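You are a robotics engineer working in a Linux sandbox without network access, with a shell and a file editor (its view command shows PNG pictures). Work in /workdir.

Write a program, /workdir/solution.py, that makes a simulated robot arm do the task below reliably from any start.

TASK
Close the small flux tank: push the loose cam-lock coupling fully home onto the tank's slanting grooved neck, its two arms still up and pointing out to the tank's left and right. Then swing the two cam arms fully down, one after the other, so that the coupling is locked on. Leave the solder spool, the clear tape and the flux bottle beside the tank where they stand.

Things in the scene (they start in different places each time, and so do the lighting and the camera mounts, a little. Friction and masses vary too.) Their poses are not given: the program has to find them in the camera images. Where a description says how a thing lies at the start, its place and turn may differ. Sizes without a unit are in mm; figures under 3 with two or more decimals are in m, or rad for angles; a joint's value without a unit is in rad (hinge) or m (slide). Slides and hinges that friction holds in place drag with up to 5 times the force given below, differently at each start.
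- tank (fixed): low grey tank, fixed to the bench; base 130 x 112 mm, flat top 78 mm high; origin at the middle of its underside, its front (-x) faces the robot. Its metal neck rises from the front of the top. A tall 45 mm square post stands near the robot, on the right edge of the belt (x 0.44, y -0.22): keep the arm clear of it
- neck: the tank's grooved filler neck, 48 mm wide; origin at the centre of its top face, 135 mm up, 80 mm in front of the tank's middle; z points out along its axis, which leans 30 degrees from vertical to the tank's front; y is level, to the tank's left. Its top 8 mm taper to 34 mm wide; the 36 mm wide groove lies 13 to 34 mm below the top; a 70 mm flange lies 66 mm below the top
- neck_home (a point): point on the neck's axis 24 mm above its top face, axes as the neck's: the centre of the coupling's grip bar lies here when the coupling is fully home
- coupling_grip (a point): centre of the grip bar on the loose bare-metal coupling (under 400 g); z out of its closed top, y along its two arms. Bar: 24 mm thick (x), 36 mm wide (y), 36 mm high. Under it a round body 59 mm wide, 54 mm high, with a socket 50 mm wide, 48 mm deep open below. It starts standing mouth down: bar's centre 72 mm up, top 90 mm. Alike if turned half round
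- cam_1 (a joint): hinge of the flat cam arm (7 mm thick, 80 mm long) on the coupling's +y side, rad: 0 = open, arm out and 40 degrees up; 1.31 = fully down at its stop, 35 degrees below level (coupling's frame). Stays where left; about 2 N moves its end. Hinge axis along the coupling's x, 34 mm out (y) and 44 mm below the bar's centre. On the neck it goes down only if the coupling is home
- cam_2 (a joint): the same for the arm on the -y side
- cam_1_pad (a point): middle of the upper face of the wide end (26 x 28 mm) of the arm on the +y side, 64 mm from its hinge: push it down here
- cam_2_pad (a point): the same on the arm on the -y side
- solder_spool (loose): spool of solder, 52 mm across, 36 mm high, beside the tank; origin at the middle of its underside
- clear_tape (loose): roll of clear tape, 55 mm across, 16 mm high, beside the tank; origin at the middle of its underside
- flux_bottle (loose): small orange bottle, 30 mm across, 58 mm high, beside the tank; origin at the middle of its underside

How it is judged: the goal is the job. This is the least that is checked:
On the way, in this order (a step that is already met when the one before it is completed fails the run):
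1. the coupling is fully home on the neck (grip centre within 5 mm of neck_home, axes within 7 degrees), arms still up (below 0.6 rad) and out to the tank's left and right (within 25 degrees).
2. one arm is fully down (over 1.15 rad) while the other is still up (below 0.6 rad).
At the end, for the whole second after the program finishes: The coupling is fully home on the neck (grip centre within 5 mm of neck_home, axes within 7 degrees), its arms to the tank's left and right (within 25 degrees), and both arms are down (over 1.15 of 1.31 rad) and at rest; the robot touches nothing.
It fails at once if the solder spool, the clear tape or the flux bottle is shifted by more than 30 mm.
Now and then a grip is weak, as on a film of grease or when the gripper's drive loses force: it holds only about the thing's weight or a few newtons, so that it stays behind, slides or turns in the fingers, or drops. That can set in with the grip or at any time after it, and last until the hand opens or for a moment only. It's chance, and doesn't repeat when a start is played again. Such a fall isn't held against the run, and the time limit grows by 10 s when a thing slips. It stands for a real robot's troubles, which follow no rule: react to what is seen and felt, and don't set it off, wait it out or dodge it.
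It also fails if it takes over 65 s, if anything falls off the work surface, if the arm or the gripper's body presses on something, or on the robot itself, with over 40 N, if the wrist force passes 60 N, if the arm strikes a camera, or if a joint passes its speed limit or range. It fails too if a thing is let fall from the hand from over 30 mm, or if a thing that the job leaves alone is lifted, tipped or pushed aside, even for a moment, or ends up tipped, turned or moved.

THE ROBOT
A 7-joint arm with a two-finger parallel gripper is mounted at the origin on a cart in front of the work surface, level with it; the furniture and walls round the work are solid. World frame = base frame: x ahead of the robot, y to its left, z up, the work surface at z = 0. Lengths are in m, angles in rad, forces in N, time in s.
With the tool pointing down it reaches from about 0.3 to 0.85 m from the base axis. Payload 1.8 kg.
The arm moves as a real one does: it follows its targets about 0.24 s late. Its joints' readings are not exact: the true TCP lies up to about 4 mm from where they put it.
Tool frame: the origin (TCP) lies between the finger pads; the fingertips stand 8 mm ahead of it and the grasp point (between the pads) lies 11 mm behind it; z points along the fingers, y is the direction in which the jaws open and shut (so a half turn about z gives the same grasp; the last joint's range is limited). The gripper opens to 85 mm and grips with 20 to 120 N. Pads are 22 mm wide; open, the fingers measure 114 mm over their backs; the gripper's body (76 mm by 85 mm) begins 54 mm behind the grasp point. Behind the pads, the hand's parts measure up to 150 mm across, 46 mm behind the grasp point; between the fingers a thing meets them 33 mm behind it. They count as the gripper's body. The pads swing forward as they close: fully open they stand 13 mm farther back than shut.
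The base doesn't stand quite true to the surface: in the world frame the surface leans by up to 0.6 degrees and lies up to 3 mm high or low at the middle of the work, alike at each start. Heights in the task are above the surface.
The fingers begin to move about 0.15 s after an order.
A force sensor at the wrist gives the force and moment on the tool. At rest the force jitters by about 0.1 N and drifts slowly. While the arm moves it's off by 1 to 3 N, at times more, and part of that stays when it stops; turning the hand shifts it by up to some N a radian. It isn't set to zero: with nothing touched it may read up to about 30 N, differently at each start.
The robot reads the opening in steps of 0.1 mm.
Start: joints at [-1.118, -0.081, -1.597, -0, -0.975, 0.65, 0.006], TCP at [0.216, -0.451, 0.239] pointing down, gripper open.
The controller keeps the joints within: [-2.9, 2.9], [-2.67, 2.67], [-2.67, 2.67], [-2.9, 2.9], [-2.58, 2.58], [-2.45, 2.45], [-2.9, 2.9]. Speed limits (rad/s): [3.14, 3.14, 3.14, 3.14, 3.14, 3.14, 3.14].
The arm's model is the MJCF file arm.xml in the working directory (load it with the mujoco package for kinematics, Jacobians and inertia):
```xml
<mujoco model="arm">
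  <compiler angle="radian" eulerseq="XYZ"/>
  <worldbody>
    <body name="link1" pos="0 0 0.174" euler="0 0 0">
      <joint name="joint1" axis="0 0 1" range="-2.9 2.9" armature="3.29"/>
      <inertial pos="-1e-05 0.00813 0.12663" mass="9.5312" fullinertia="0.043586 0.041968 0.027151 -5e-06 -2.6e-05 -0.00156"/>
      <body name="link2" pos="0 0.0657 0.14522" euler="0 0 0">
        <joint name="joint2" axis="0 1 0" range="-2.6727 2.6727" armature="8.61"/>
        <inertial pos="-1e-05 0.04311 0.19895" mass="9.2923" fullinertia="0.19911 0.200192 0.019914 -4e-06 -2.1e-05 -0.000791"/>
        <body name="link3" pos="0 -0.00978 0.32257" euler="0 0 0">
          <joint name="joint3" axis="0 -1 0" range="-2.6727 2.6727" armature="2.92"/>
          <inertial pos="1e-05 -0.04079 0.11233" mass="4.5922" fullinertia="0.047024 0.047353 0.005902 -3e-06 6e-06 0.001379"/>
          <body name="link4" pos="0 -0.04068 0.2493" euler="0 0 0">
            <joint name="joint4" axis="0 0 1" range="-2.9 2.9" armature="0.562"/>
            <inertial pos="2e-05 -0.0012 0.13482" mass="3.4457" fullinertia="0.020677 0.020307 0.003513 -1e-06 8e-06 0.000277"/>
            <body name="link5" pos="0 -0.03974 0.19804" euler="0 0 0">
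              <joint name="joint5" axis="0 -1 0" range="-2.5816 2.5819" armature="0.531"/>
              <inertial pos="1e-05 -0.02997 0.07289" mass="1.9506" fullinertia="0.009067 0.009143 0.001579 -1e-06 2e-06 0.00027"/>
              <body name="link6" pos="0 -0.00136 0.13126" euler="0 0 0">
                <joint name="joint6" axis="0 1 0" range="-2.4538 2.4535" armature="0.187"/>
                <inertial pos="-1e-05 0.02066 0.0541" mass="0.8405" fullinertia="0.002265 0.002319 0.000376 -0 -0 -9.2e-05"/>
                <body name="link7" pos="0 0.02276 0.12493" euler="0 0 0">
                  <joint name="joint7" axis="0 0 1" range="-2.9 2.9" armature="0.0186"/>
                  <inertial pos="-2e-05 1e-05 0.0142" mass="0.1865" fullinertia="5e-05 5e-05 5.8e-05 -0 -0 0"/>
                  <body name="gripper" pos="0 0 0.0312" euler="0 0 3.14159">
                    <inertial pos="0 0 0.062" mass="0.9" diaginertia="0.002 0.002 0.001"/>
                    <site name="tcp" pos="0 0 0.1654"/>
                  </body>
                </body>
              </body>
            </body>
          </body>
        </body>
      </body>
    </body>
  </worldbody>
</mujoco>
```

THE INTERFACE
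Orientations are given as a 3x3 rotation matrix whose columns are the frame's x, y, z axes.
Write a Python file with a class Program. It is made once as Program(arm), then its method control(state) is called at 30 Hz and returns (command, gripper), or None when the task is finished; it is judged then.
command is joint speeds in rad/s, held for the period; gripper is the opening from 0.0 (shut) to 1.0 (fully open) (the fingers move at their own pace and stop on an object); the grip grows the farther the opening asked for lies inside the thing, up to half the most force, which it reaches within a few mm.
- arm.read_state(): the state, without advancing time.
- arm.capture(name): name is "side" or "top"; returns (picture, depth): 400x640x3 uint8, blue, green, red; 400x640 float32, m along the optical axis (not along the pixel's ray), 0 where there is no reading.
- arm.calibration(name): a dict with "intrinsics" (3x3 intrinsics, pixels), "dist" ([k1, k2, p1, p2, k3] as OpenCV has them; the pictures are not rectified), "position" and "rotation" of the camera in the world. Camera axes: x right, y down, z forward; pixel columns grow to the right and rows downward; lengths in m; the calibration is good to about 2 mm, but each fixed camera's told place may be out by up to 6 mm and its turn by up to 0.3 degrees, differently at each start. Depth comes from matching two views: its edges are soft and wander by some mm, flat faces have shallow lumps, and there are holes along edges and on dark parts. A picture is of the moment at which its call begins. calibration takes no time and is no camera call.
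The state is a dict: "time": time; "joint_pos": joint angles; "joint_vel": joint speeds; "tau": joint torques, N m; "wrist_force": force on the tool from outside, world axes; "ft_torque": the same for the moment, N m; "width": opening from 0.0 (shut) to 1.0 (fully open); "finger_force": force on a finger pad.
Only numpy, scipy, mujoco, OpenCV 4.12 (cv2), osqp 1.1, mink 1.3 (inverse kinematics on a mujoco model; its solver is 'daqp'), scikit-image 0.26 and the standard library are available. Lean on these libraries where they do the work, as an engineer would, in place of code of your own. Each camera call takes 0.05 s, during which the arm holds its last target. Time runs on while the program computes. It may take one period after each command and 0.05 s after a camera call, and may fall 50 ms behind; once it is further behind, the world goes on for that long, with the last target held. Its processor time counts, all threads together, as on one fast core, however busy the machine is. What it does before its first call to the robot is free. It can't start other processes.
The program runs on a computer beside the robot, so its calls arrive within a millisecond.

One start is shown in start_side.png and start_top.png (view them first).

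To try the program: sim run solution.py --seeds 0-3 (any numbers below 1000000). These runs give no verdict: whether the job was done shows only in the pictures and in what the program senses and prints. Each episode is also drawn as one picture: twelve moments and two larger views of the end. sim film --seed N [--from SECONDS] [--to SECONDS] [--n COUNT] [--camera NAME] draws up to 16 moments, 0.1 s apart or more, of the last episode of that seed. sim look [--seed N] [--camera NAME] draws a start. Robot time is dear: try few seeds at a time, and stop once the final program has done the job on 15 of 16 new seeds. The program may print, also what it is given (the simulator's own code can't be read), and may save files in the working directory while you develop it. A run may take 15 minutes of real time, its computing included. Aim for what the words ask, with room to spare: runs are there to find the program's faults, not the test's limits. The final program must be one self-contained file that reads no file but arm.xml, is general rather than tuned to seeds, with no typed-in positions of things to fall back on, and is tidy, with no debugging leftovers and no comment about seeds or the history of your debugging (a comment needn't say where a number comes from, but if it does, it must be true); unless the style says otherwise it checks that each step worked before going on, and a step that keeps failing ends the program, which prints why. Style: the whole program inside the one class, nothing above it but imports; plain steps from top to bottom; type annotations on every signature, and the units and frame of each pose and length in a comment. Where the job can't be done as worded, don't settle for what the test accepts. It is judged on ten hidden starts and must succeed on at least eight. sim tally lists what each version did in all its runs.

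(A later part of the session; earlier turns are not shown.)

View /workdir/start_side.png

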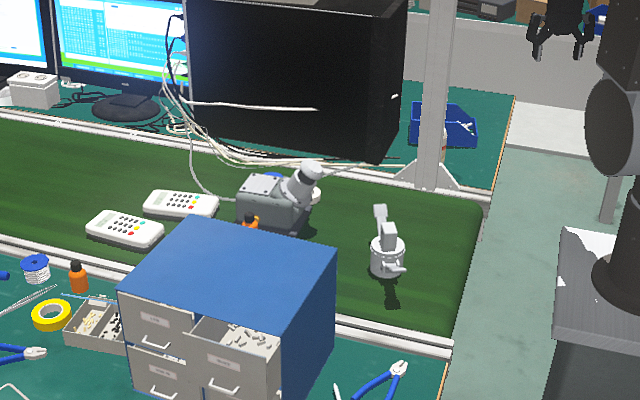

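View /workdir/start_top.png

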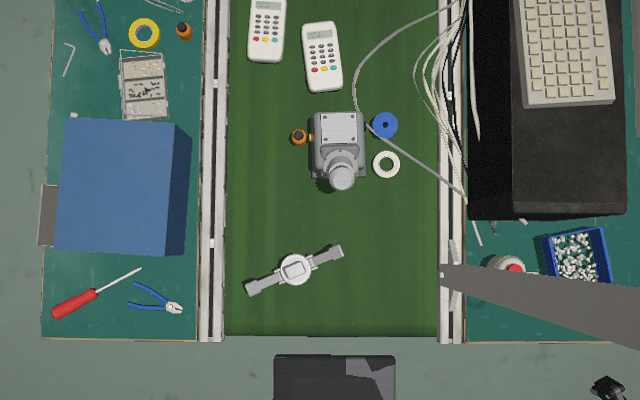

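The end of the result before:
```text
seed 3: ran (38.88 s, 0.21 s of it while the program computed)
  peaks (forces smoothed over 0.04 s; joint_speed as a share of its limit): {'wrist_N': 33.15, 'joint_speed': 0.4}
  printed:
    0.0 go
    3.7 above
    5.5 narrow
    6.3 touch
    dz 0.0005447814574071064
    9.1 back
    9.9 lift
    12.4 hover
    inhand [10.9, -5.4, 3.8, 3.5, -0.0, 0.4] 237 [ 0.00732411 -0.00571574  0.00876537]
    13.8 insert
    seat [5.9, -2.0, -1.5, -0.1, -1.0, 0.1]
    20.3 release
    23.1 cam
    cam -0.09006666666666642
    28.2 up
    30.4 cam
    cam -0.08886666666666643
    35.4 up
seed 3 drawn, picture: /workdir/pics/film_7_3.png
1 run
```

View /workdir/pics/film_7_3.png

```bash
cd /workdir; cat > lg.py <<'E'
import pickle,sys,glob,os,numpy as np,cv2
np.set_printoptions(suppress=True,linewidth=200)
f=sorted(glob.glob('data/log*'),key=os.path.getmtime)[-1] if sys.argv[1]=='-' else f'data/log{sys.argv[1]}.pkl'
L,S,cam,eye=pickle.load(open(f,'rb'))
a,b,n=map(float,sys.argv[2:5]);tag=None
for l in L[::int(n)]:
    if not a<=l['time']<=b:continue
    if l['tag']!=tag:tag=l['tag'];l0=l;R=l['goal'][:3,:3];print(tag,l['joint_pos'].round(2),l['wrist_force'].round(1))
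    print('%.2f'%l['time'],((l['goal']-l0['goal'])[:3,3]@R*1e3).round(1),((l['tcp']-l0['goal'])[:3,3]@R*1e3).round(1),((l['wrist_force']-l0['wrist_force'])@R).round(1),((l['ft_torque']-l0['ft_torque'])@R).round(2),round(l['width']*85,1),round(l['finger_force']))
if S:
  cv2.imwrite('pics/a.png',np.hstack([np.vstack([cv2.resize(s['top'][0][0][110:290,240:440],None,fx=3,fy=3,interpolation=cv2.INTER_CUBIC),cv2.resize(s['side'][0][0][70:250,230:430],None,fx=3,fy=3,interpolation=cv2.INTER_CUBIC)]) for s in S]))
E
python lg.py - 3 36 5
```

View /workdir/pics/a.png

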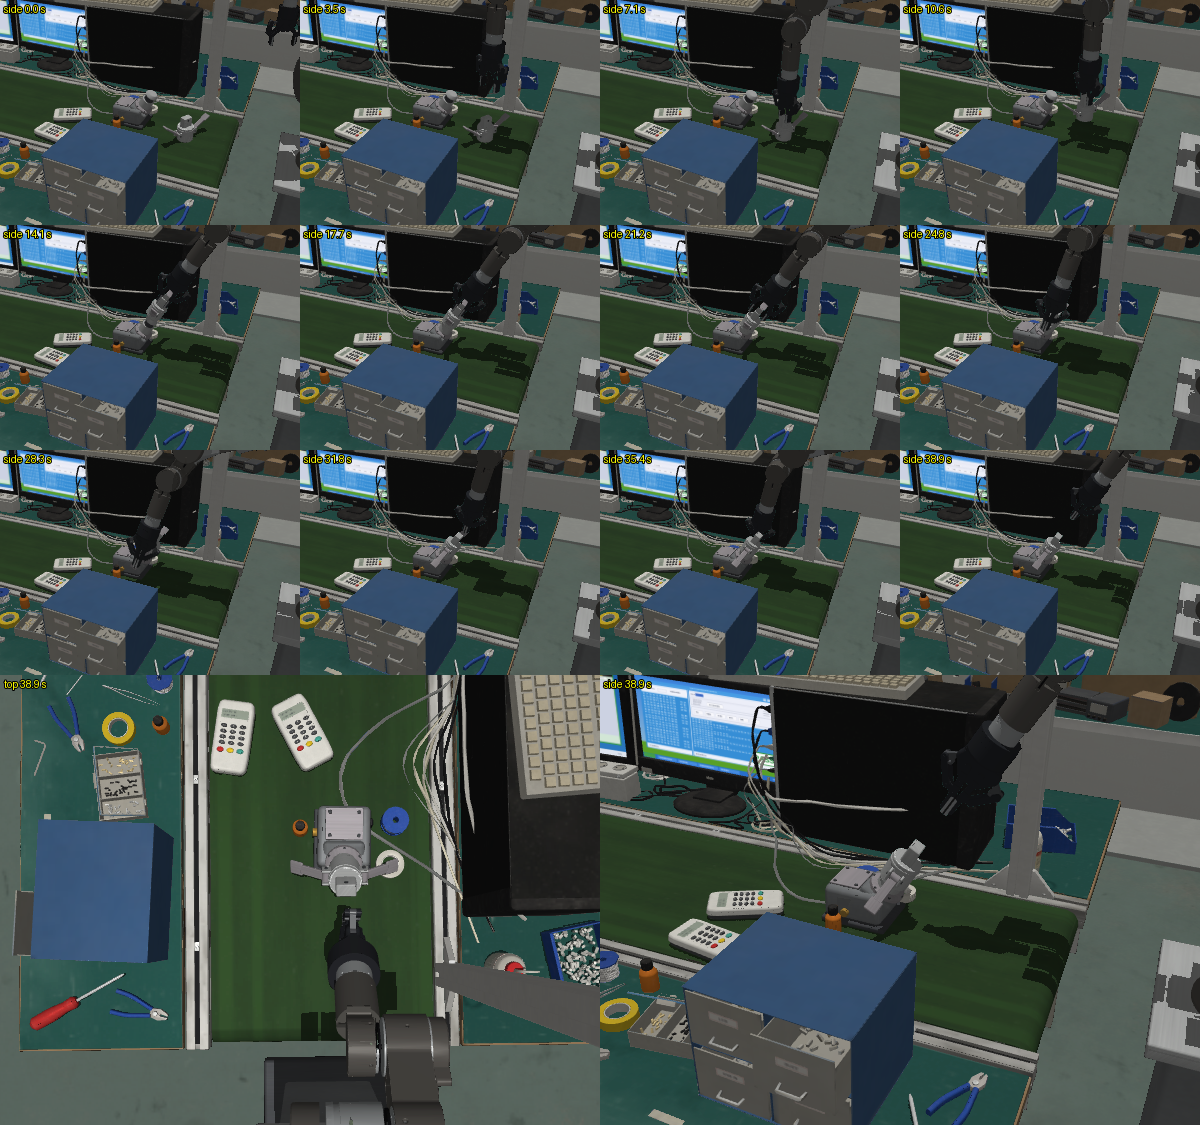

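```text
go [ 0.02 -0.22 -1.79  0.   -1.01  0.55  2.04] [ 0.7 -0.3 -0.5]
3.10 [0. 0. 0.] [ 19.6  13.5 -10.1] [0. 0. 0.] [0. 0. 0.] 60.0 0
3.27 [-0.9 -0.6  0.2] [ 5.5  3.8 -7.2] [-1.4 -1.5 -0.3] [ 0.01 -0.    0.  ] 60.0 0
3.43 [-0.9 -0.6  0.2] [-0.4 -0.7 -6.5] [-0.7 -0.6 -0.5] [-0.02  0.01 -0.02] 60.0 0
3.60 [-0.9 -0.6  0.2] [-3.2 -4.5 -8.3] [-0.8 -0.8 -0.6] [-0.02  0.01  0.01] 60.0 0
above [ 0.05 -0.14 -1.72 -0.   -0.97  0.56  2.21] [ 2.   0.1 -0.1]
3.97 [0. 0. 0.] [ -3.4  -5.5 -11. ] [0. 0. 0.] [0. 0. 0.] 60.0 0
4.13 [ 0.  -0.  11.4] [ -3.7  -5.8 -10.8] [ 0.2 -0.3 -0.1] [0.   0.01 0.01] 60.0 0
4.30 [-0.  -0.  29.9] [-5.5 -8.4 -7.4] [-0.3 -1.  -1.5] [ 0.03 -0.01  0.01] 60.0 0
4.47 [-0.  -0.  52.3] [-4.2 -6.7 10.2] [-0.2 -0.3 -0.8] [0.01 0.01 0.01] 60.0 0
4.63 [-0.  -0.  75.3] [-4.2 -6.7 31. ] [ 0.3  0.5 -0.2] [-0.    0.01 -0.  ] 60.0 0
4.80 [-0.  -0.  95.7] [-4.3 -6.8 53.7] [ 0.1 -0.2  1.2] [0.   0.01 0.02] 60.0 0
4.97 [ -0.   -0.  110.3] [-4.5 -7.  75.3] [ 0.3 -0.1  0.2] [ 0.01 -0.01  0.01] 60.0 0
5.13 [ -0.   -0.  115.9] [-4.6 -7.1 92.9] [-0.  -0.9  0.2] [-0.  0.  0.] 60.0 0
5.30 [ -0.   -0.  115.9] [ -4.6  -7.2 103.2] [ 0.2 -0.4  0.5] [-0.01  0.01  0.  ] 60.0 0
narrow [ 0.05 -0.03 -1.87 -0.   -0.87  0.42  2.21] [ 2.1 -0.1 -0.1]
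5.47 [0. 0. 0.] [ -5.   -7.7 -10. ] [0. 0. 0.] [0. 0. 0.] 60.0 0
5.63 [0. 0. 0.] [-5.  -7.8 -9.3] [ 0.1 -0.3  0. ] [0.01 0.   0.01] 58.6 0
5.80 [0. 0. 0.] [-4.7 -7.1 -8.8] [ 0.4  0.8 -0.6] [-0.21  0.04 -0.03] 34.4 1
5.97 [0. 0. 0.] [-4.9 -7.5 -8.7] [-0.3  0.1 -0. ] [ 0.01 -0.   -0.01] 27.0 0
6.13 [0. 0. 0.] [-4.8 -7.5 -8.7] [-0.  -0.1 -0.2] [ 0.01  0.01 -0.  ] 27.0 0
touch [ 0.05 -0.03 -1.87 -0.   -0.87  0.42  2.21] [ 2.2 -0.4  0.1]
6.30 [0. 0. 0.] [-4.8 -7.5 -9.2] [0. 0. 0.] [0. 0. 0.] 27.0 0
6.47 [ 0.  -0.   1.3] [-4.9 -7.6 -9. ] [-0.3  0.1 -0. ] [-0.01 -0.01 -0.01] 27.0 0
6.63 [ 0.  -0.   2.7] [-4.8 -7.4 -7.8] [-0.8  0.1 -0.1] [ 0.   -0.02  0.  ] 27.0 0
6.80 [ 0. -0.  4.] [-4.8 -7.5 -6.6] [0.1 0.  0.1] [ 0.   -0.01 -0.  ] 27.0 0
6.97 [ 0.  -0.   5.3] [-4.9 -7.5 -5.3] [-0.4  0.1  0.1] [ 0.   -0.02  0.  ] 27.0 0
7.13 [ 0.  -0.   6.7] [-4.9 -7.6 -4. ] [-0.2 -0.1  0.5] [-0.   -0.01  0.  ] 27.0 0
7.30 [ 0. -0.  8.] [-4.9 -7.6 -2.6] [-0.2  0.   0.3] [ 0.   -0.02  0.  ] 27.0 0
7.47 [ 0.  -0.   9.3] [-4.9 -7.6 -1.3] [-0.3  0.2  0.1] [ 0.01 -0.02 -0.  ] 27.0 0
7.63 [ 0.  -0.  10.7] [-4.9 -7.6  0. ] [-0.4 -0.1  0.3] [ 0.02 -0.01 -0.01] 27.0 0
7.80 [ 0. -0. 12.] [-4.9 -7.6  1.4] [ 0.3 -0.1  0.2] [-0.   -0.01  0.01] 27.0 0
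7.97 [ 0.  -0.  13.3] [-4.9 -7.6  2.7] [-0.3  0.  -0.1] [ 0.01 -0.02 -0.  ] 27.0 0
8.13 [ 0.  -0.  14.7] [-5.  -7.7  4. ] [0.2 0.1 0. ] [ 0.01 -0.02  0.  ] 27.0 0
8.30 [ 0. -0. 16.] [-5.  -7.7  5.4] [-0.1  0.3 -0.2] [ 0.01 -0.03  0.  ] 27.0 0
8.47 [ 0.  -0.  17.3] [-5.  -7.7  6.7] [-0.1  0.   0. ] [ 0.01 -0.01  0.01] 27.0 0
8.63 [ 0.  -0.  18.7] [-5.  -7.7  8.1] [-0.4  0.3  0.5] [ 0.02 -0.02  0.01] 27.0 0
8.80 [ 0. -0. 20.] [-5.  -7.7  9.4] [-0.2  0.3  0.1] [ 0.   -0.01  0.  ] 27.0 0
8.97 [ 0.  -0.  21.3] [-5.  -7.8 10.8] [-0.2 -0.2  0.4] [ 0.01 -0.02 -0.  ] 27.0 0
back [ 0.05 -0.   -1.88 -0.   -0.84  0.4   2.21] [ 0.5 -0.2  7.5]
9.13 [0. 0. 0.] [-5.1 -7.8 -8.4] [0. 0. 0.] [0. 0. 0.] 27.0 4
9.30 [0. 0. 0.] [-5.2 -7.7 -8.8] [0.9 0.9 3.9] [-0.01 -0.02 -0.01] 23.2 69
9.47 [0. 0. 0.] [-5.4 -8.2 -8.7] [-0.9 -0.  -4.4] [-0.22 -0.22 -0.  ] 23.2 70
9.63 [0. 0. 0.] [-5.5 -8.1 -8.7] [-0.4 -0.  -5.2] [-0.25 -0.17  0.01] 23.2 66
9.80 [0. 0. 0.] [-5.4 -8.  -8.7] [-0.8 -0.1 -3.8] [-0.26 -0.21  0.02] 23.6 27
lift [ 0.05 -0.   -1.88 -0.   -0.84  0.4   2.21] [ 1.2  0.2 11.1]
9.97 [0. 0. 0.] [-5.4 -8.  -3.5] [0. 0. 0.] [0. 0. 0.] 23.6 27
10.13 [  0.   -0.  -26.6] [-5.4 -8.  -3.6] [-0.2  0.3  2.4] [ 0.08 -0.06 -0.01] 23.6 26
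10.30 [  0.    0.  -65.7] [ -0.7  -1.7 -13.5] [ 2.   0.6 15.5] [ 0.48  0.11 -0.01] 23.1 66
10.47 [   0.    0. -106.] [ -5.1  -7.8 -52.3] [-0.4 -1.1 14.9] [ 0.73 -0.08 -0.  ] 23.1 66
10.63 [   0.    0. -136.] [ -4.8  -7.4 -92.5] [ 0.5 -0.5 15.1] [ 0.65 -0.02  0.  ] 23.1 66
10.80 [  -0.1   -0.3 -144.9] [  -4.7   -7.3 -127.6] [-0.2 -0.4 13.6] [ 0.68 -0.02 -0.  ] 23.1 66
10.97 [  -2.2   -8.7 -145.2] [  -4.3   -6.8 -147. ] [-0.1 -1.1 13.4] [ 0.68 -0.01 -0.01] 23.1 66
11.13 [  -6.4  -26.  -145.9] [  -4.1   -8.3 -152.8] [ 0.4  0.2 15.3] [ 0.46  0.08 -0.  ] 23.1 66
11.30 [ -11.9  -48.1 -146.8] [  -7.8  -22.1 -156.7] [ 0.2 -0.7 15.1] [0.53 0.02 0.  ] 23.1 66
11.47 [ -17.6  -71.  -147.7] [ -12.1  -40.2 -157.9] [ 0.5 -0.2 14.3] [ 0.44  0.09 -0.  ] 23.1 66
11.63 [ -22.5  -90.7 -148.5] [ -19.6  -59.9 -159.2] [ 0.1 -1.4 13.9] [ 0.31  0.14 -0.01] 23.1 66
11.80 [ -25.6 -103.1 -149. ] [ -23.   -81.3 -160.4] [ 0.4 -0.4 14.8] [0.26 0.28 0.02] 23.1 66
11.97 [ -26.1 -105.5 -149. ] [ -26.6  -96.7 -161. ] [-0.5 -1.  14.9] [0.16 0.31 0.02] 23.1 66
12.13 [ -26.1 -105.5 -149. ] [ -28.1 -104.4 -161.3] [-0.4 -1.  13.9] [0.07 0.36 0.01] 23.1 66
12.30 [ -26.1 -105.5 -149. ] [ -29.3 -108.6 -161.6] [-0.1 -0.8 13.9] [0.1  0.34 0.01] 23.1 66
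hover [-0.02 -0.37 -2.   -0.01 -0.79  0.18  1.59] [ 2.2  0.2 -3.1]
12.91 [0. 0. 0.] [  0.9 -11.7  -8.3] [0. 0. 0.] [0. 0. 0.] 23.1 66
13.07 [-3.3  4.   7.5] [  0.9 -12.1  -8.2] [ 0.5  0.1 -0.3] [ 0.02 -0.01  0.  ] 23.1 66
13.24 [-5.   5.9 11.2] [ -0.3 -11.2  -5.4] [ 0.8  0.4 -0.7] [0.   0.03 0.01] 23.1 66
13.41 [-5.   5.9 11.2] [-3.1 -6.8  1. ] [ 0.7  0.2 -0.1] [-0.04 -0.01 -0.01] 23.1 66
13.57 [-5.   5.9 11.2] [-4.3 -6.2  3.1] [ 0.1  0.2 -0. ] [ 0.02 -0.   -0.01] 23.1 66
13.74 [-5.   5.9 11.2] [-4.7 -5.9  3.6] [ 0.5 -0.1 -0.2] [-0.01 -0.    0.01] 23.1 66
insert [-0.01 -0.36 -2.02 -0.02 -0.78  0.16  1.61] [ 2.2 -0.  -2.9]
13.91 [0. 0. 0.] [  0.2 -11.7  -8.5] [0. 0. 0.] [0. 0. 0.] 23.1 66
14.07 [0. 0. 2.] [  0.2 -11.8  -7.9] [ 0.   0.5 -0.4] [-0.01  0.   -0.02] 23.1 66
14.24 [0. 0. 4.] [  0.2 -11.5  -6.1] [0.2 0.3 0.3] [-0.01 -0.02  0.  ] 23.1 66
14.41 [0. 0. 6.] [  0.1 -11.5  -4.2] [ 0.2 -0.1  0.1] [ 0.    0.01 -0.01] 23.1 66
14.57 [0. 0. 8.] [  0.1 -11.6  -2.2] [ 0.1  0.1 -0.2] [-0.02 -0.   -0.02] 23.1 66
14.74 [ 0.  0. 10.] [  0.  -11.6  -0.2] [-0.3  0.4 -0.3] [-0.02 -0.01 -0.  ] 23.1 66
14.91 [ 0.  0. 12.] [ -0.  -11.7   1.8] [ 0.1  0.2 -0.1] [-0.01 -0.   -0.  ] 23.1 66
15.07 [ 0.  0. 14.] [ -0.1 -11.7   3.8] [ 0.6  0.2 -0.2] [-0.01  0.   -0.  ] 23.1 66
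15.24 [ 0.  0. 16.] [ -0.1 -11.7   5.8] [ 0.1  0.3 -0.5] [-0.01 -0.01 -0.01] 23.1 66
15.41 [ 0.   0.  17.9] [ -0.1 -11.4   7.8] [ 0.1  0.4 -0.7] [-0.15  0.04 -0.01] 23.1 66
15.57 [ 0.   0.  19.8] [  0.1 -10.1   9.9] [ 1.1  2.1 -2.6] [-0.55  0.26 -0.  ] 23.1 66
15.74 [ 0.   0.1 21.3] [ 0.3 -8.8 11.9] [ 2.   3.6 -5.3] [-1.11  0.57 -0.01] 23.1 67
15.91 [ 0.1  0.3 22.7] [ 0.6 -7.6 13.7] [ 2.7  4.7 -7. ] [-1.38  0.8  -0.  ] 23.1 67
16.07 [ 0.3  0.6 24.2] [ 1.  -6.7 15.8] [ 4.1  5.3 -0.3] [-1.12  1.06  0.01] 23.1 66
16.24 [ 0.5  0.8 26.1] [ 1.  -6.5 17.6] [ 4.6  4.  -1.1] [-1.11  1.18  0.01] 23.1 66
16.41 [ 0.7  1.  28. ] [ 1.  -6.4 19.3] [ 5.2  4.6 -1.7] [-1.09  1.27  0.01] 23.1 66
16.57 [ 1.   1.3 29.9] [ 1.1 -6.4 21.1] [ 4.6  4.2 -1.3] [-1.07  1.17 -0.  ] 23.1 66
16.74 [ 1.2  1.5 31.8] [ 1.2 -6.4 23. ] [ 4.   4.  -1.1] [-1.02  0.94  0.01] 23.1 66
16.91 [ 1.3  1.6 33.7] [ 1.3 -6.3 24.9] [ 2.7  4.  -0.9] [-1.01  0.77  0.  ] 23.1 66
17.07 [ 1.4  1.9 35.6] [ 1.5 -6.4 26.8] [ 1.6  4.8 -1.2] [-1.25  0.41  0.01] 23.1 66
17.24 [ 1.4  2.1 37.5] [ 1.6 -6.4 28.6] [ 1.3  5.4 -0.9] [-1.32  0.26  0.01] 23.1 66
17.41 [ 1.4  2.4 39.4] [ 1.6 -6.4 30.4] [ 1.1  5.4 -1.1] [-1.33  0.21 -0.01] 23.1 66
17.57 [ 1.4  2.7 41.3] [ 1.7 -6.4 32.3] [ 0.9  5.6 -1.1] [-1.32  0.22  0.  ] 23.1 66
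17.74 [ 1.4  3.  43.2] [ 1.7 -6.4 34.3] [ 0.9  5.5 -1.1] [-1.34  0.25  0.01] 23.1 66
17.91 [ 1.4  3.3 45.2] [ 1.7 -6.3 36.1] [ 1.   5.9 -0.9] [-1.31  0.23  0.  ] 23.1 66
18.07 [ 1.4  3.5 47.1] [ 1.7 -6.3 38. ] [ 1.1  5.3 -1.1] [-1.27  0.25 -0.01] 23.1 66
18.24 [ 1.4  3.8 49. ] [ 1.7 -6.3 39.9] [ 1.2  4.8 -0.7] [-1.23  0.27  0.01] 23.1 66
18.41 [ 1.4  4.1 50.9] [ 1.8 -6.2 41.8] [ 1.4  5.1 -1.3] [-1.3  0.3  0. ] 23.1 66
18.57 [ 1.4  4.3 52.8] [ 1.8 -6.2 43.7] [ 1.4  5.1 -1. ] [-1.35  0.39  0.  ] 23.1 66
18.74 [ 1.4  4.6 54.7] [ 1.9 -6.2 45.5] [ 1.4  5.2 -0.9] [-1.32  0.4  -0.  ] 23.1 66
18.91 [ 1.4  4.9 56.6] [ 1.9 -6.1 47.4] [ 1.5  4.7 -1. ] [-1.29  0.4   0.  ] 23.1 66
19.07 [ 1.4  5.1 58.5] [ 1.9 -6.1 49.3] [ 1.5  5.  -0.9] [-1.31  0.4   0.  ] 23.1 66
19.24 [ 1.5  5.4 60.4] [ 1.9 -6.1 51.2] [ 1.8  4.8 -1.2] [-1.31  0.4  -0.01] 23.1 66
19.41 [ 1.5  5.6 62.3] [ 1.9 -6.  53.1] [ 2.   5.  -1.1] [-1.3   0.46 -0.  ] 23.1 66
19.57 [ 1.5  5.9 63.8] [ 2.  -6.1 54.2] [  1.8   6.5 -12. ] [-1.71  0.38 -0.01] 23.1 68
19.74 [ 1.6  6.4 63.3] [ 2.  -6.2 54.3] [  1.6   8.5 -31. ] [-2.28  0.3  -0.01] 23.1 70
19.91 [ 1.6  6.9 62. ] [ 2.  -6.2 54.4] [  1.5   9.1 -33.5] [-2.35  0.27 -0.02] 23.1 70
20.07 [ 1.6  7.4 60.7] [ 2.  -6.2 54.3] [  1.2   9.1 -33.5] [-2.36  0.27 -0.02] 23.1 70
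20.24 [ 1.6  7.9 59.5] [ 2.  -6.2 54.3] [  1.4   7.1 -27. ] [-2.06  0.29  0.02] 23.1 70
release [-0.01 -0.22 -2.03 -0.02 -0.68  0.11  1.6 ] [-10.5  -1.1   8.7]
20.41 [0. 0. 0.] [  0.4 -14.   -5.2] [0. 0. 0.] [0. 0. 0.] 23.1 68
20.57 [0. 0. 0.] [ -0.3 -18.8  -5.4] [-1.2 -6.7 13.7] [ 1.93 -0.36 -0.05] 38.9 0
20.74 [0. 0. 0.] [ -0.3 -18.7  -6.3] [-1.1 -6.  13.4] [ 1.91 -0.35 -0.02] 50.0 0
20.91 [-0.  -0.  -0.7] [ -0.1 -15.2  -6.4] [-1.4 -6.8 13.9] [ 1.91 -0.36 -0.04] 50.0 0
21.07 [ -0.  -0. -19.] [  0.2 -13.6  -6.8] [-1.6 -6.7 14.1] [ 1.92 -0.37 -0.02] 50.0 0
21.24 [  0.    0.  -46.1] [  0.5 -11.4 -16.3] [-2.3 -6.2 14.2] [ 1.91 -0.35 -0.05] 50.0 0
21.41 [ -0.  -0. -60.] [  0.9 -13.5 -39.6] [-2.2 -6.8 13.2] [ 1.93 -0.35 -0.05] 50.0 0
21.57 [ -0.  -0. -60.] [  1.2 -14.9 -60.1] [-2.  -6.6 12.7] [ 1.93 -0.37 -0.04] 50.0 0
21.74 [ -0.  -0. -60.] [  1.4 -12.1 -65.2] [-1.4 -6.9 13.8] [ 1.92 -0.35 -0.05] 50.0 0
22.11 [ -5.4   0.1 -59.5] [  1.2 -11.  -66.5] [-1.2 -7.1 14.1] [ 1.93 -0.37 -0.03] 50.0 0
22.27 [-30.9   0.7 -57.2] [ -2.2  -7.9 -66.3] [-1.  -5.6 13.3] [ 1.87 -0.33 -0.04] 39.3 0
22.44 [-61.6   1.5 -54.4] [-18.1  -9.2 -65.1] [-0.7 -7.1 13.2] [ 1.98 -0.31 -0.05] 14.3 0
22.61 [-80.    1.9 -52.7] [-44.1  -8.7 -61.6] [-1.1 -7.7 13.5] [ 2.03 -0.31 -0.08] 0.0 0
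22.77 [-80.7   2.  -52.6] [-67.2  -8.4 -58.1] [-2.7 -7.3 14.5] [ 2.11 -0.31 -0.08] 0.0 0
22.94 [-80.7   2.  -52.6] [-76.8  -8.  -57.5] [-1.5 -7.2 13.3] [ 2.11 -0.27 -0.1 ] 0.0 0
cam [ 0.   -0.11 -1.77  0.17 -0.81  0.39  1.53] [2.1 0.  0.1]
23.11 [0. 0. 0.] [ -0.5  -8.5 -11.3] [0. 0. 0.] [0. 0. 0.] 0.0 0
23.27 [ 1.1 -1.7  6.3] [ -1.1  -8.9 -10.5] [-0.  -0.5 -0.2] [-0. -0. -0.] 0.0 0
23.44 [ 2.2 -3.4 12.7] [-0.5 -7.  -5. ] [-0.3 -0.4  0.3] [-0.04  0.   -0.  ] 0.0 0
23.61 [ 3.3 -5.1 19. ] [  0.4 -10.5   1.1] [ 0.1 -0.4 -0.1] [ 0.   -0.01 -0.01] 0.0 0
23.77 [ 3.4 -6.8 25.6] [  1.4 -13.    7.3] [ 0.1 -0.4 -0.2] [-0.01 -0.   -0.  ] 0.0 0
23.94 [ 2.8 -8.6 32.2] [  2.5 -15.3  13.5] [-0.6 -0.5 -0.2] [-0.02 -0.   -0.  ] 0.0 0
24.11 [  2.2 -10.3  38.9] [  2.3 -17.3  20. ] [-0.5  0.2 -1.4] [-0.07 -0.08 -0.02] -0.0 1
24.27 [  1.6 -12.1  45.5] [  0.7 -19.5  25.7] [-2.6  1.6 -5.6] [-0.29 -0.43 -0.03] -0.0 2
24.44 [  1.  -13.8  52.1] [  0.1 -21.4  32.7] [-2.3  1.4 -6.2] [-0.25 -0.55 -0.05] -0.0 2
24.61 [  0.4 -15.6  58.8] [ -0.9 -23.3  39.4] [-3.8  1.  -5.8] [-0.24 -0.67 -0.04] -0.0 2
24.77 [ -0.2 -17.3  65.4] [ -1.9 -25.1  46.1] [-3.8  0.7 -5.5] [-0.22 -0.86 -0.04] -0.0 2
24.94 [ -0.5 -19.   72. ] [ -2.7 -27.   52.9] [-4.1  1.  -5.2] [-0.2  -0.75 -0.03] -0.0 3
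25.11 [  0.6 -20.8  78.3] [ -2.8 -28.8  59.5] [-3.6  0.8 -5.4] [-0.22 -0.63 -0.02] -0.0 3
25.27 [  1.7 -22.5  84.7] [ -2.2 -30.6  66.1] [-3.   0.6 -5.1] [-0.2  -0.57 -0.02] -0.0 3
25.44 [  2.2 -23.2  87.5] [ -0.9 -32.5  72.6] [-2.1  0.8 -5.8] [-0.21 -0.34 -0.03] -0.0 3
25.61 [  2.5 -23.7  89.4] [  0.5 -33.8  77.3] [-0.1  1.  -6.1] [-0.2   0.03  0.  ] -0.0 3
25.77 [  2.8 -24.2  91.3] [  1.3 -34.5  79.7] [ 1.1  1.3 -7.1] [-0.23  0.34  0.03] -0.0 3
25.94 [  3.2 -24.7  93.2] [  1.8 -35.1  81.7] [ 1.8  1.4 -6.7] [-0.26  0.37  0.02] -0.0 3
26.11 [  3.5 -25.3  95.1] [  1.6 -35.6  83.8] [ 0.4  1.4 -6.4] [-0.23  0.16  0.02] -0.0 2
26.27 [  3.8 -25.8  97. ] [  1.8 -36.1  85.7] [ 0.2  1.2 -6.7] [-0.25  0.17  0.  ] -0.0 3
26.44 [  4.2 -26.3  98.9] [  2.1 -36.7  87.6] [ 0.2  1.3 -6.6] [-0.25  0.2   0.01] -0.0 3
26.61 [  4.5 -26.8 100.8] [  2.3 -37.2  89.6] [ 0.6  1.3 -7. ] [-0.24  0.19  0.01] -0.0 3
26.77 [  4.9 -27.3 102.7] [  2.6 -37.8  91.5] [ 0.4  1.1 -6.4] [-0.24  0.1   0.01] -0.0 3
26.94 [  5.2 -27.8 104.6] [  2.8 -38.3  93.4] [ 0.1  1.  -6.9] [-0.23  0.17  0.01] -0.0 3
27.11 [  5.5 -28.3 106.5] [  3.  -38.9  95.4] [ 0.3  1.1 -6.6] [-0.22  0.11  0.01] -0.0 3
27.27 [  5.9 -28.8 108.4] [  3.3 -39.4  97.3] [-0.3  1.6 -6.7] [-0.21  0.04 -0.01] -0.0 2
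27.44 [  6.2 -29.3 110.3] [  3.4 -40.   99.3] [-0.1  1.1 -6. ] [-0.21 -0.02  0.  ] -0.0 2
27.61 [  6.5 -29.9 112.2] [  3.7 -40.5 101.2] [-0.3  0.5 -6.1] [-0.21 -0.02  0.  ] -0.0 2
27.77 [  6.9 -30.4 114.1] [  3.9 -41.1 103.2] [-0.2  1.1 -6.8] [-0.2  -0.02 -0.  ] -0.0 2
27.94 [  7.2 -30.9 116.1] [  4.1 -41.5 105. ] [-0.7  1.5 -7.6] [-0.27 -0.11 -0.01] -0.0 3
28.11 [  7.5 -31.4 118. ] [  4.  -41.9 106.2] [ -1.7   2.7 -13.2] [-0.54 -0.2   0.02] -0.0 5
up [ 0.03  0.18 -1.68  0.18 -0.69  0.3   1.51] [-8.  -1.3 18. ]
28.27 [0. 0. 0.] [ -3.  -12.1  -6.6] [0. 0. 0.] [0. 0. 0.] -0.0 7
28.44 [ -3.4   6.7 -25.2] [ -3.5 -12.4  -6.1] [-1.3 -1.3  4. ] [ 0.14 -0.24 -0.01] -0.0 7
28.61 [ -8.3  16.4 -61.1] [ -5.  -12.1 -18.7] [ 3.5 -5.4 21.3] [ 0.9   0.3  -0.02] 0.0 0
28.77 [-12.9  25.7 -95.9] [-10.3  -5.3 -49.4] [ 2.1 -6.2 19.5] [ 0.88  0.27 -0.01] 0.0 0
28.94 [ -15.9   31.5 -117.5] [-16.    3.1 -84.8] [ 2.8 -4.6 20.5] [ 0.88  0.24 -0.01] 0.0 0
29.11 [ -11.1   32.1 -120.4] [ -20.1   10.2 -113.8] [ 1.9 -5.7 19.4] [ 0.87  0.22 -0.02] 0.0 0
29.27 [  15.1   32.5 -124.1] [ -17.1   17.8 -125.2] [ 1.7 -5.5 19.4] [ 0.86  0.19 -0.03] 0.0 0
29.44 [  54.7   33.1 -129.7] [   0.8   21.9 -128.9] [ 0.9 -5.4 19.7] [0.87 0.16 0.  ] 0.0 0
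29.61 [  97.5   33.7 -135.7] [  32.6   22.5 -134.1] [ 0.9 -5.1 20.4] [ 0.88  0.13 -0.01] 0.0 0
29.77 [ 133.    34.2 -140.7] [  72.1   23.9 -139.7] [ 1.3 -5.3 21.4] [0.87 0.09 0.01] 0.0 0
29.94 [ 151.    34.5 -143.2] [ 110.2   25.5 -147.1] [ 2.5 -6.3 19.1] [0.86 0.07 0.03] 0.0 0
30.11 [ 151.6   34.5 -143.3] [ 136.8   25.3 -151.7] [ 2.1 -5.4 19.7] [0.87 0.03 0.05] 0.0 0
30.27 [ 151.6   34.5 -143.3] [ 146.9   25.2 -152.2] [ 2.4 -4.7 19.8] [ 0.88 -0.02  0.04] 0.0 0
cam [-0.04 -0.1  -1.77 -0.18 -0.83  0.37  1.66] [ 2.7 -0.3  0.2]
30.44 [0. 0. 0.] [  1.1  -8.7 -11.5] [0. 0. 0.] [0. 0. 0.] 0.0 0
30.61 [-1.1 -1.7  6.3] [  1.6  -9.5 -10.5] [ 0.2  0.4 -0.5] [ 0.01 -0.    0.  ] 0.0 0
30.77 [-2.2 -3.4 12.7] [ 0.9 -9.9 -5.2] [ 0.1 -0.  -0.6] [ 0.02 -0.   -0.  ] 0.0 0
30.94 [-3.3 -5.1 19. ] [  0. -11.   1.] [-0.1  0.5 -0.4] [ 0.   -0.01  0.01] 0.0 0
31.11 [-3.4 -6.8 25.6] [ -1.1 -13.3   7.3] [-0.3 -0.  -0.3] [ 0.03 -0.01  0.01] 0.0 0
31.27 [-2.8 -8.6 32.2] [ -1.7 -14.9  14. ] [-0.5  0.6 -0.3] [ 0.01 -0.01  0.01] 0.0 0
31.44 [ -2.2 -10.3  38.9] [ -1.5 -16.2  21.1] [-0.1 -0.1  0. ] [ 0.01 -0.    0.  ] 0.0 0
31.61 [ -1.6 -12.1  45.5] [ -1.  -17.1  28.4] [-0.3  0.5 -0.3] [ 0.    0.   -0.01] 0.0 0
31.77 [ -1.  -13.8  52.1] [ -0.4 -18.7  34.9] [ 0.7  1.1 -1.1] [-0.07  0.12  0.  ] -0.0 0
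31.94 [ -0.4 -15.6  58.8] [  1.3 -22.3  39.8] [ 2.6  2.1 -4.8] [-0.28  0.54  0.03] -0.0 2
32.11 [  0.2 -17.3  65.4] [  2.1 -24.3  46.7] [ 4.2  1.8 -5.1] [-0.31  0.73  0.04] -0.0 2
32.27 [  0.5 -19.   72. ] [  2.5 -26.3  53.5] [ 3.8  2.  -4.9] [-0.34  0.85  0.04] -0.0 2
32.44 [ -0.6 -20.8  78.3] [  2.6 -28.4  60. ] [ 3.6  2.8 -5.5] [-0.36  0.74  0.03] -0.0 3
32.61 [ -1.7 -22.5  84.7] [  1.9 -30.2  66.6] [ 5.   2.2 -4.4] [-0.35  0.91  0.03] -0.0 3
32.77 [ -2.2 -23.2  87.5] [  0.5 -32.   73. ] [ 4.2  2.1 -4.7] [-0.32  0.89  0.02] -0.0 3
32.94 [ -2.5 -23.7  89.4] [ -0.9 -33.3  77.6] [ 2.6  2.2 -4.7] [-0.33  0.45  0.  ] -0.0 3
33.11 [ -2.8 -24.2  91.3] [ -1.5 -34.4  79.8] [ 0.1  2.8 -6. ] [-0.39  0.04 -0.01] -0.0 3
33.27 [ -3.2 -24.7  93.2] [ -2.2 -35.1  81.7] [-1.7  2.8 -7.1] [-0.43 -0.39 -0.04] -0.0 3
33.44 [ -3.5 -25.3  95.1] [ -2.6 -35.7  83.7] [-2.   2.9 -6.7] [-0.43 -0.44 -0.05] -0.0 3
33.61 [ -3.8 -25.8  97. ] [ -2.8 -36.4  85.5] [-1.8  2.6 -7.1] [-0.41 -0.38 -0.04] -0.0 3
33.77 [ -4.2 -26.3  98.9] [ -2.6 -37.   87.5] [-0.5  2.4 -6.2] [-0.33 -0.11 -0.02] -0.0 2
33.94 [ -4.5 -26.8 100.8] [ -3.1 -37.7  89.4] [-0.6  2.5 -6.5] [-0.33 -0.1  -0.02] -0.0 2
34.11 [ -4.9 -27.3 102.7] [ -3.4 -38.3  91.3] [-0.5  2.2 -6.7] [-0.33 -0.11 -0.04] -0.0 2
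34.27 [ -5.2 -27.8 104.6] [ -3.7 -38.9  93.2] [-0.4  2.3 -6.3] [-0.29 -0.08 -0.02] -0.0 2
34.44 [ -5.5 -28.3 106.5] [ -3.9 -39.5  95.1] [-0.   2.5 -7. ] [-0.3  -0.09 -0.03] -0.0 2
34.61 [ -5.9 -28.8 108.4] [ -4.3 -40.2  97. ] [ 0.1  2.  -6.7] [-0.28 -0.06 -0.02] -0.0 2
34.77 [ -6.2 -29.3 110.3] [ -4.5 -40.8  98.9] [ 0.2  2.  -6.3] [-0.25 -0.01 -0.01] -0.0 2
34.94 [ -6.5 -29.9 112.2] [ -4.8 -41.4 100.8] [ 0.3  1.6 -6.6] [-0.22  0.04 -0.01] -0.0 2
35.11 [ -6.9 -30.4 114.1] [ -5.  -41.9 102.6] [ 0.5  2.2 -8.3] [-0.29  0.12 -0.  ] -0.0 3
35.27 [ -7.2 -30.9 116.1] [ -4.8 -42.4 103.7] [  1.5   3.8 -13.4] [-0.59  0.21 -0.02] -0.0 5
up [-0.06  0.17 -1.71 -0.2  -0.66  0.32  1.67] [-8.4  2.1 17.9]
35.44 [0. 0. 0.] [  2.5 -11.7 -12.2] [0. 0. 0.] [0. 0. 0.] -0.0 7
35.61 [  2.5   5.  -18.7] [  2.9 -12.2 -11.3] [ 1.8  0.1 -1.4] [-0.04  0.32  0.  ] -0.0 8
35.77 [  7.2  14.3 -53.4] [  3.8 -13.1 -15.7] [-1.1 -7.  21.6] [ 1.02 -0.15  0.03] -0.0 0
35.94 [ 12.2  24.3 -90.9] [  9.1  -8.2 -42.8] [-1.9 -5.6 18.8] [ 0.94 -0.21  0.03] 0.0 0
```

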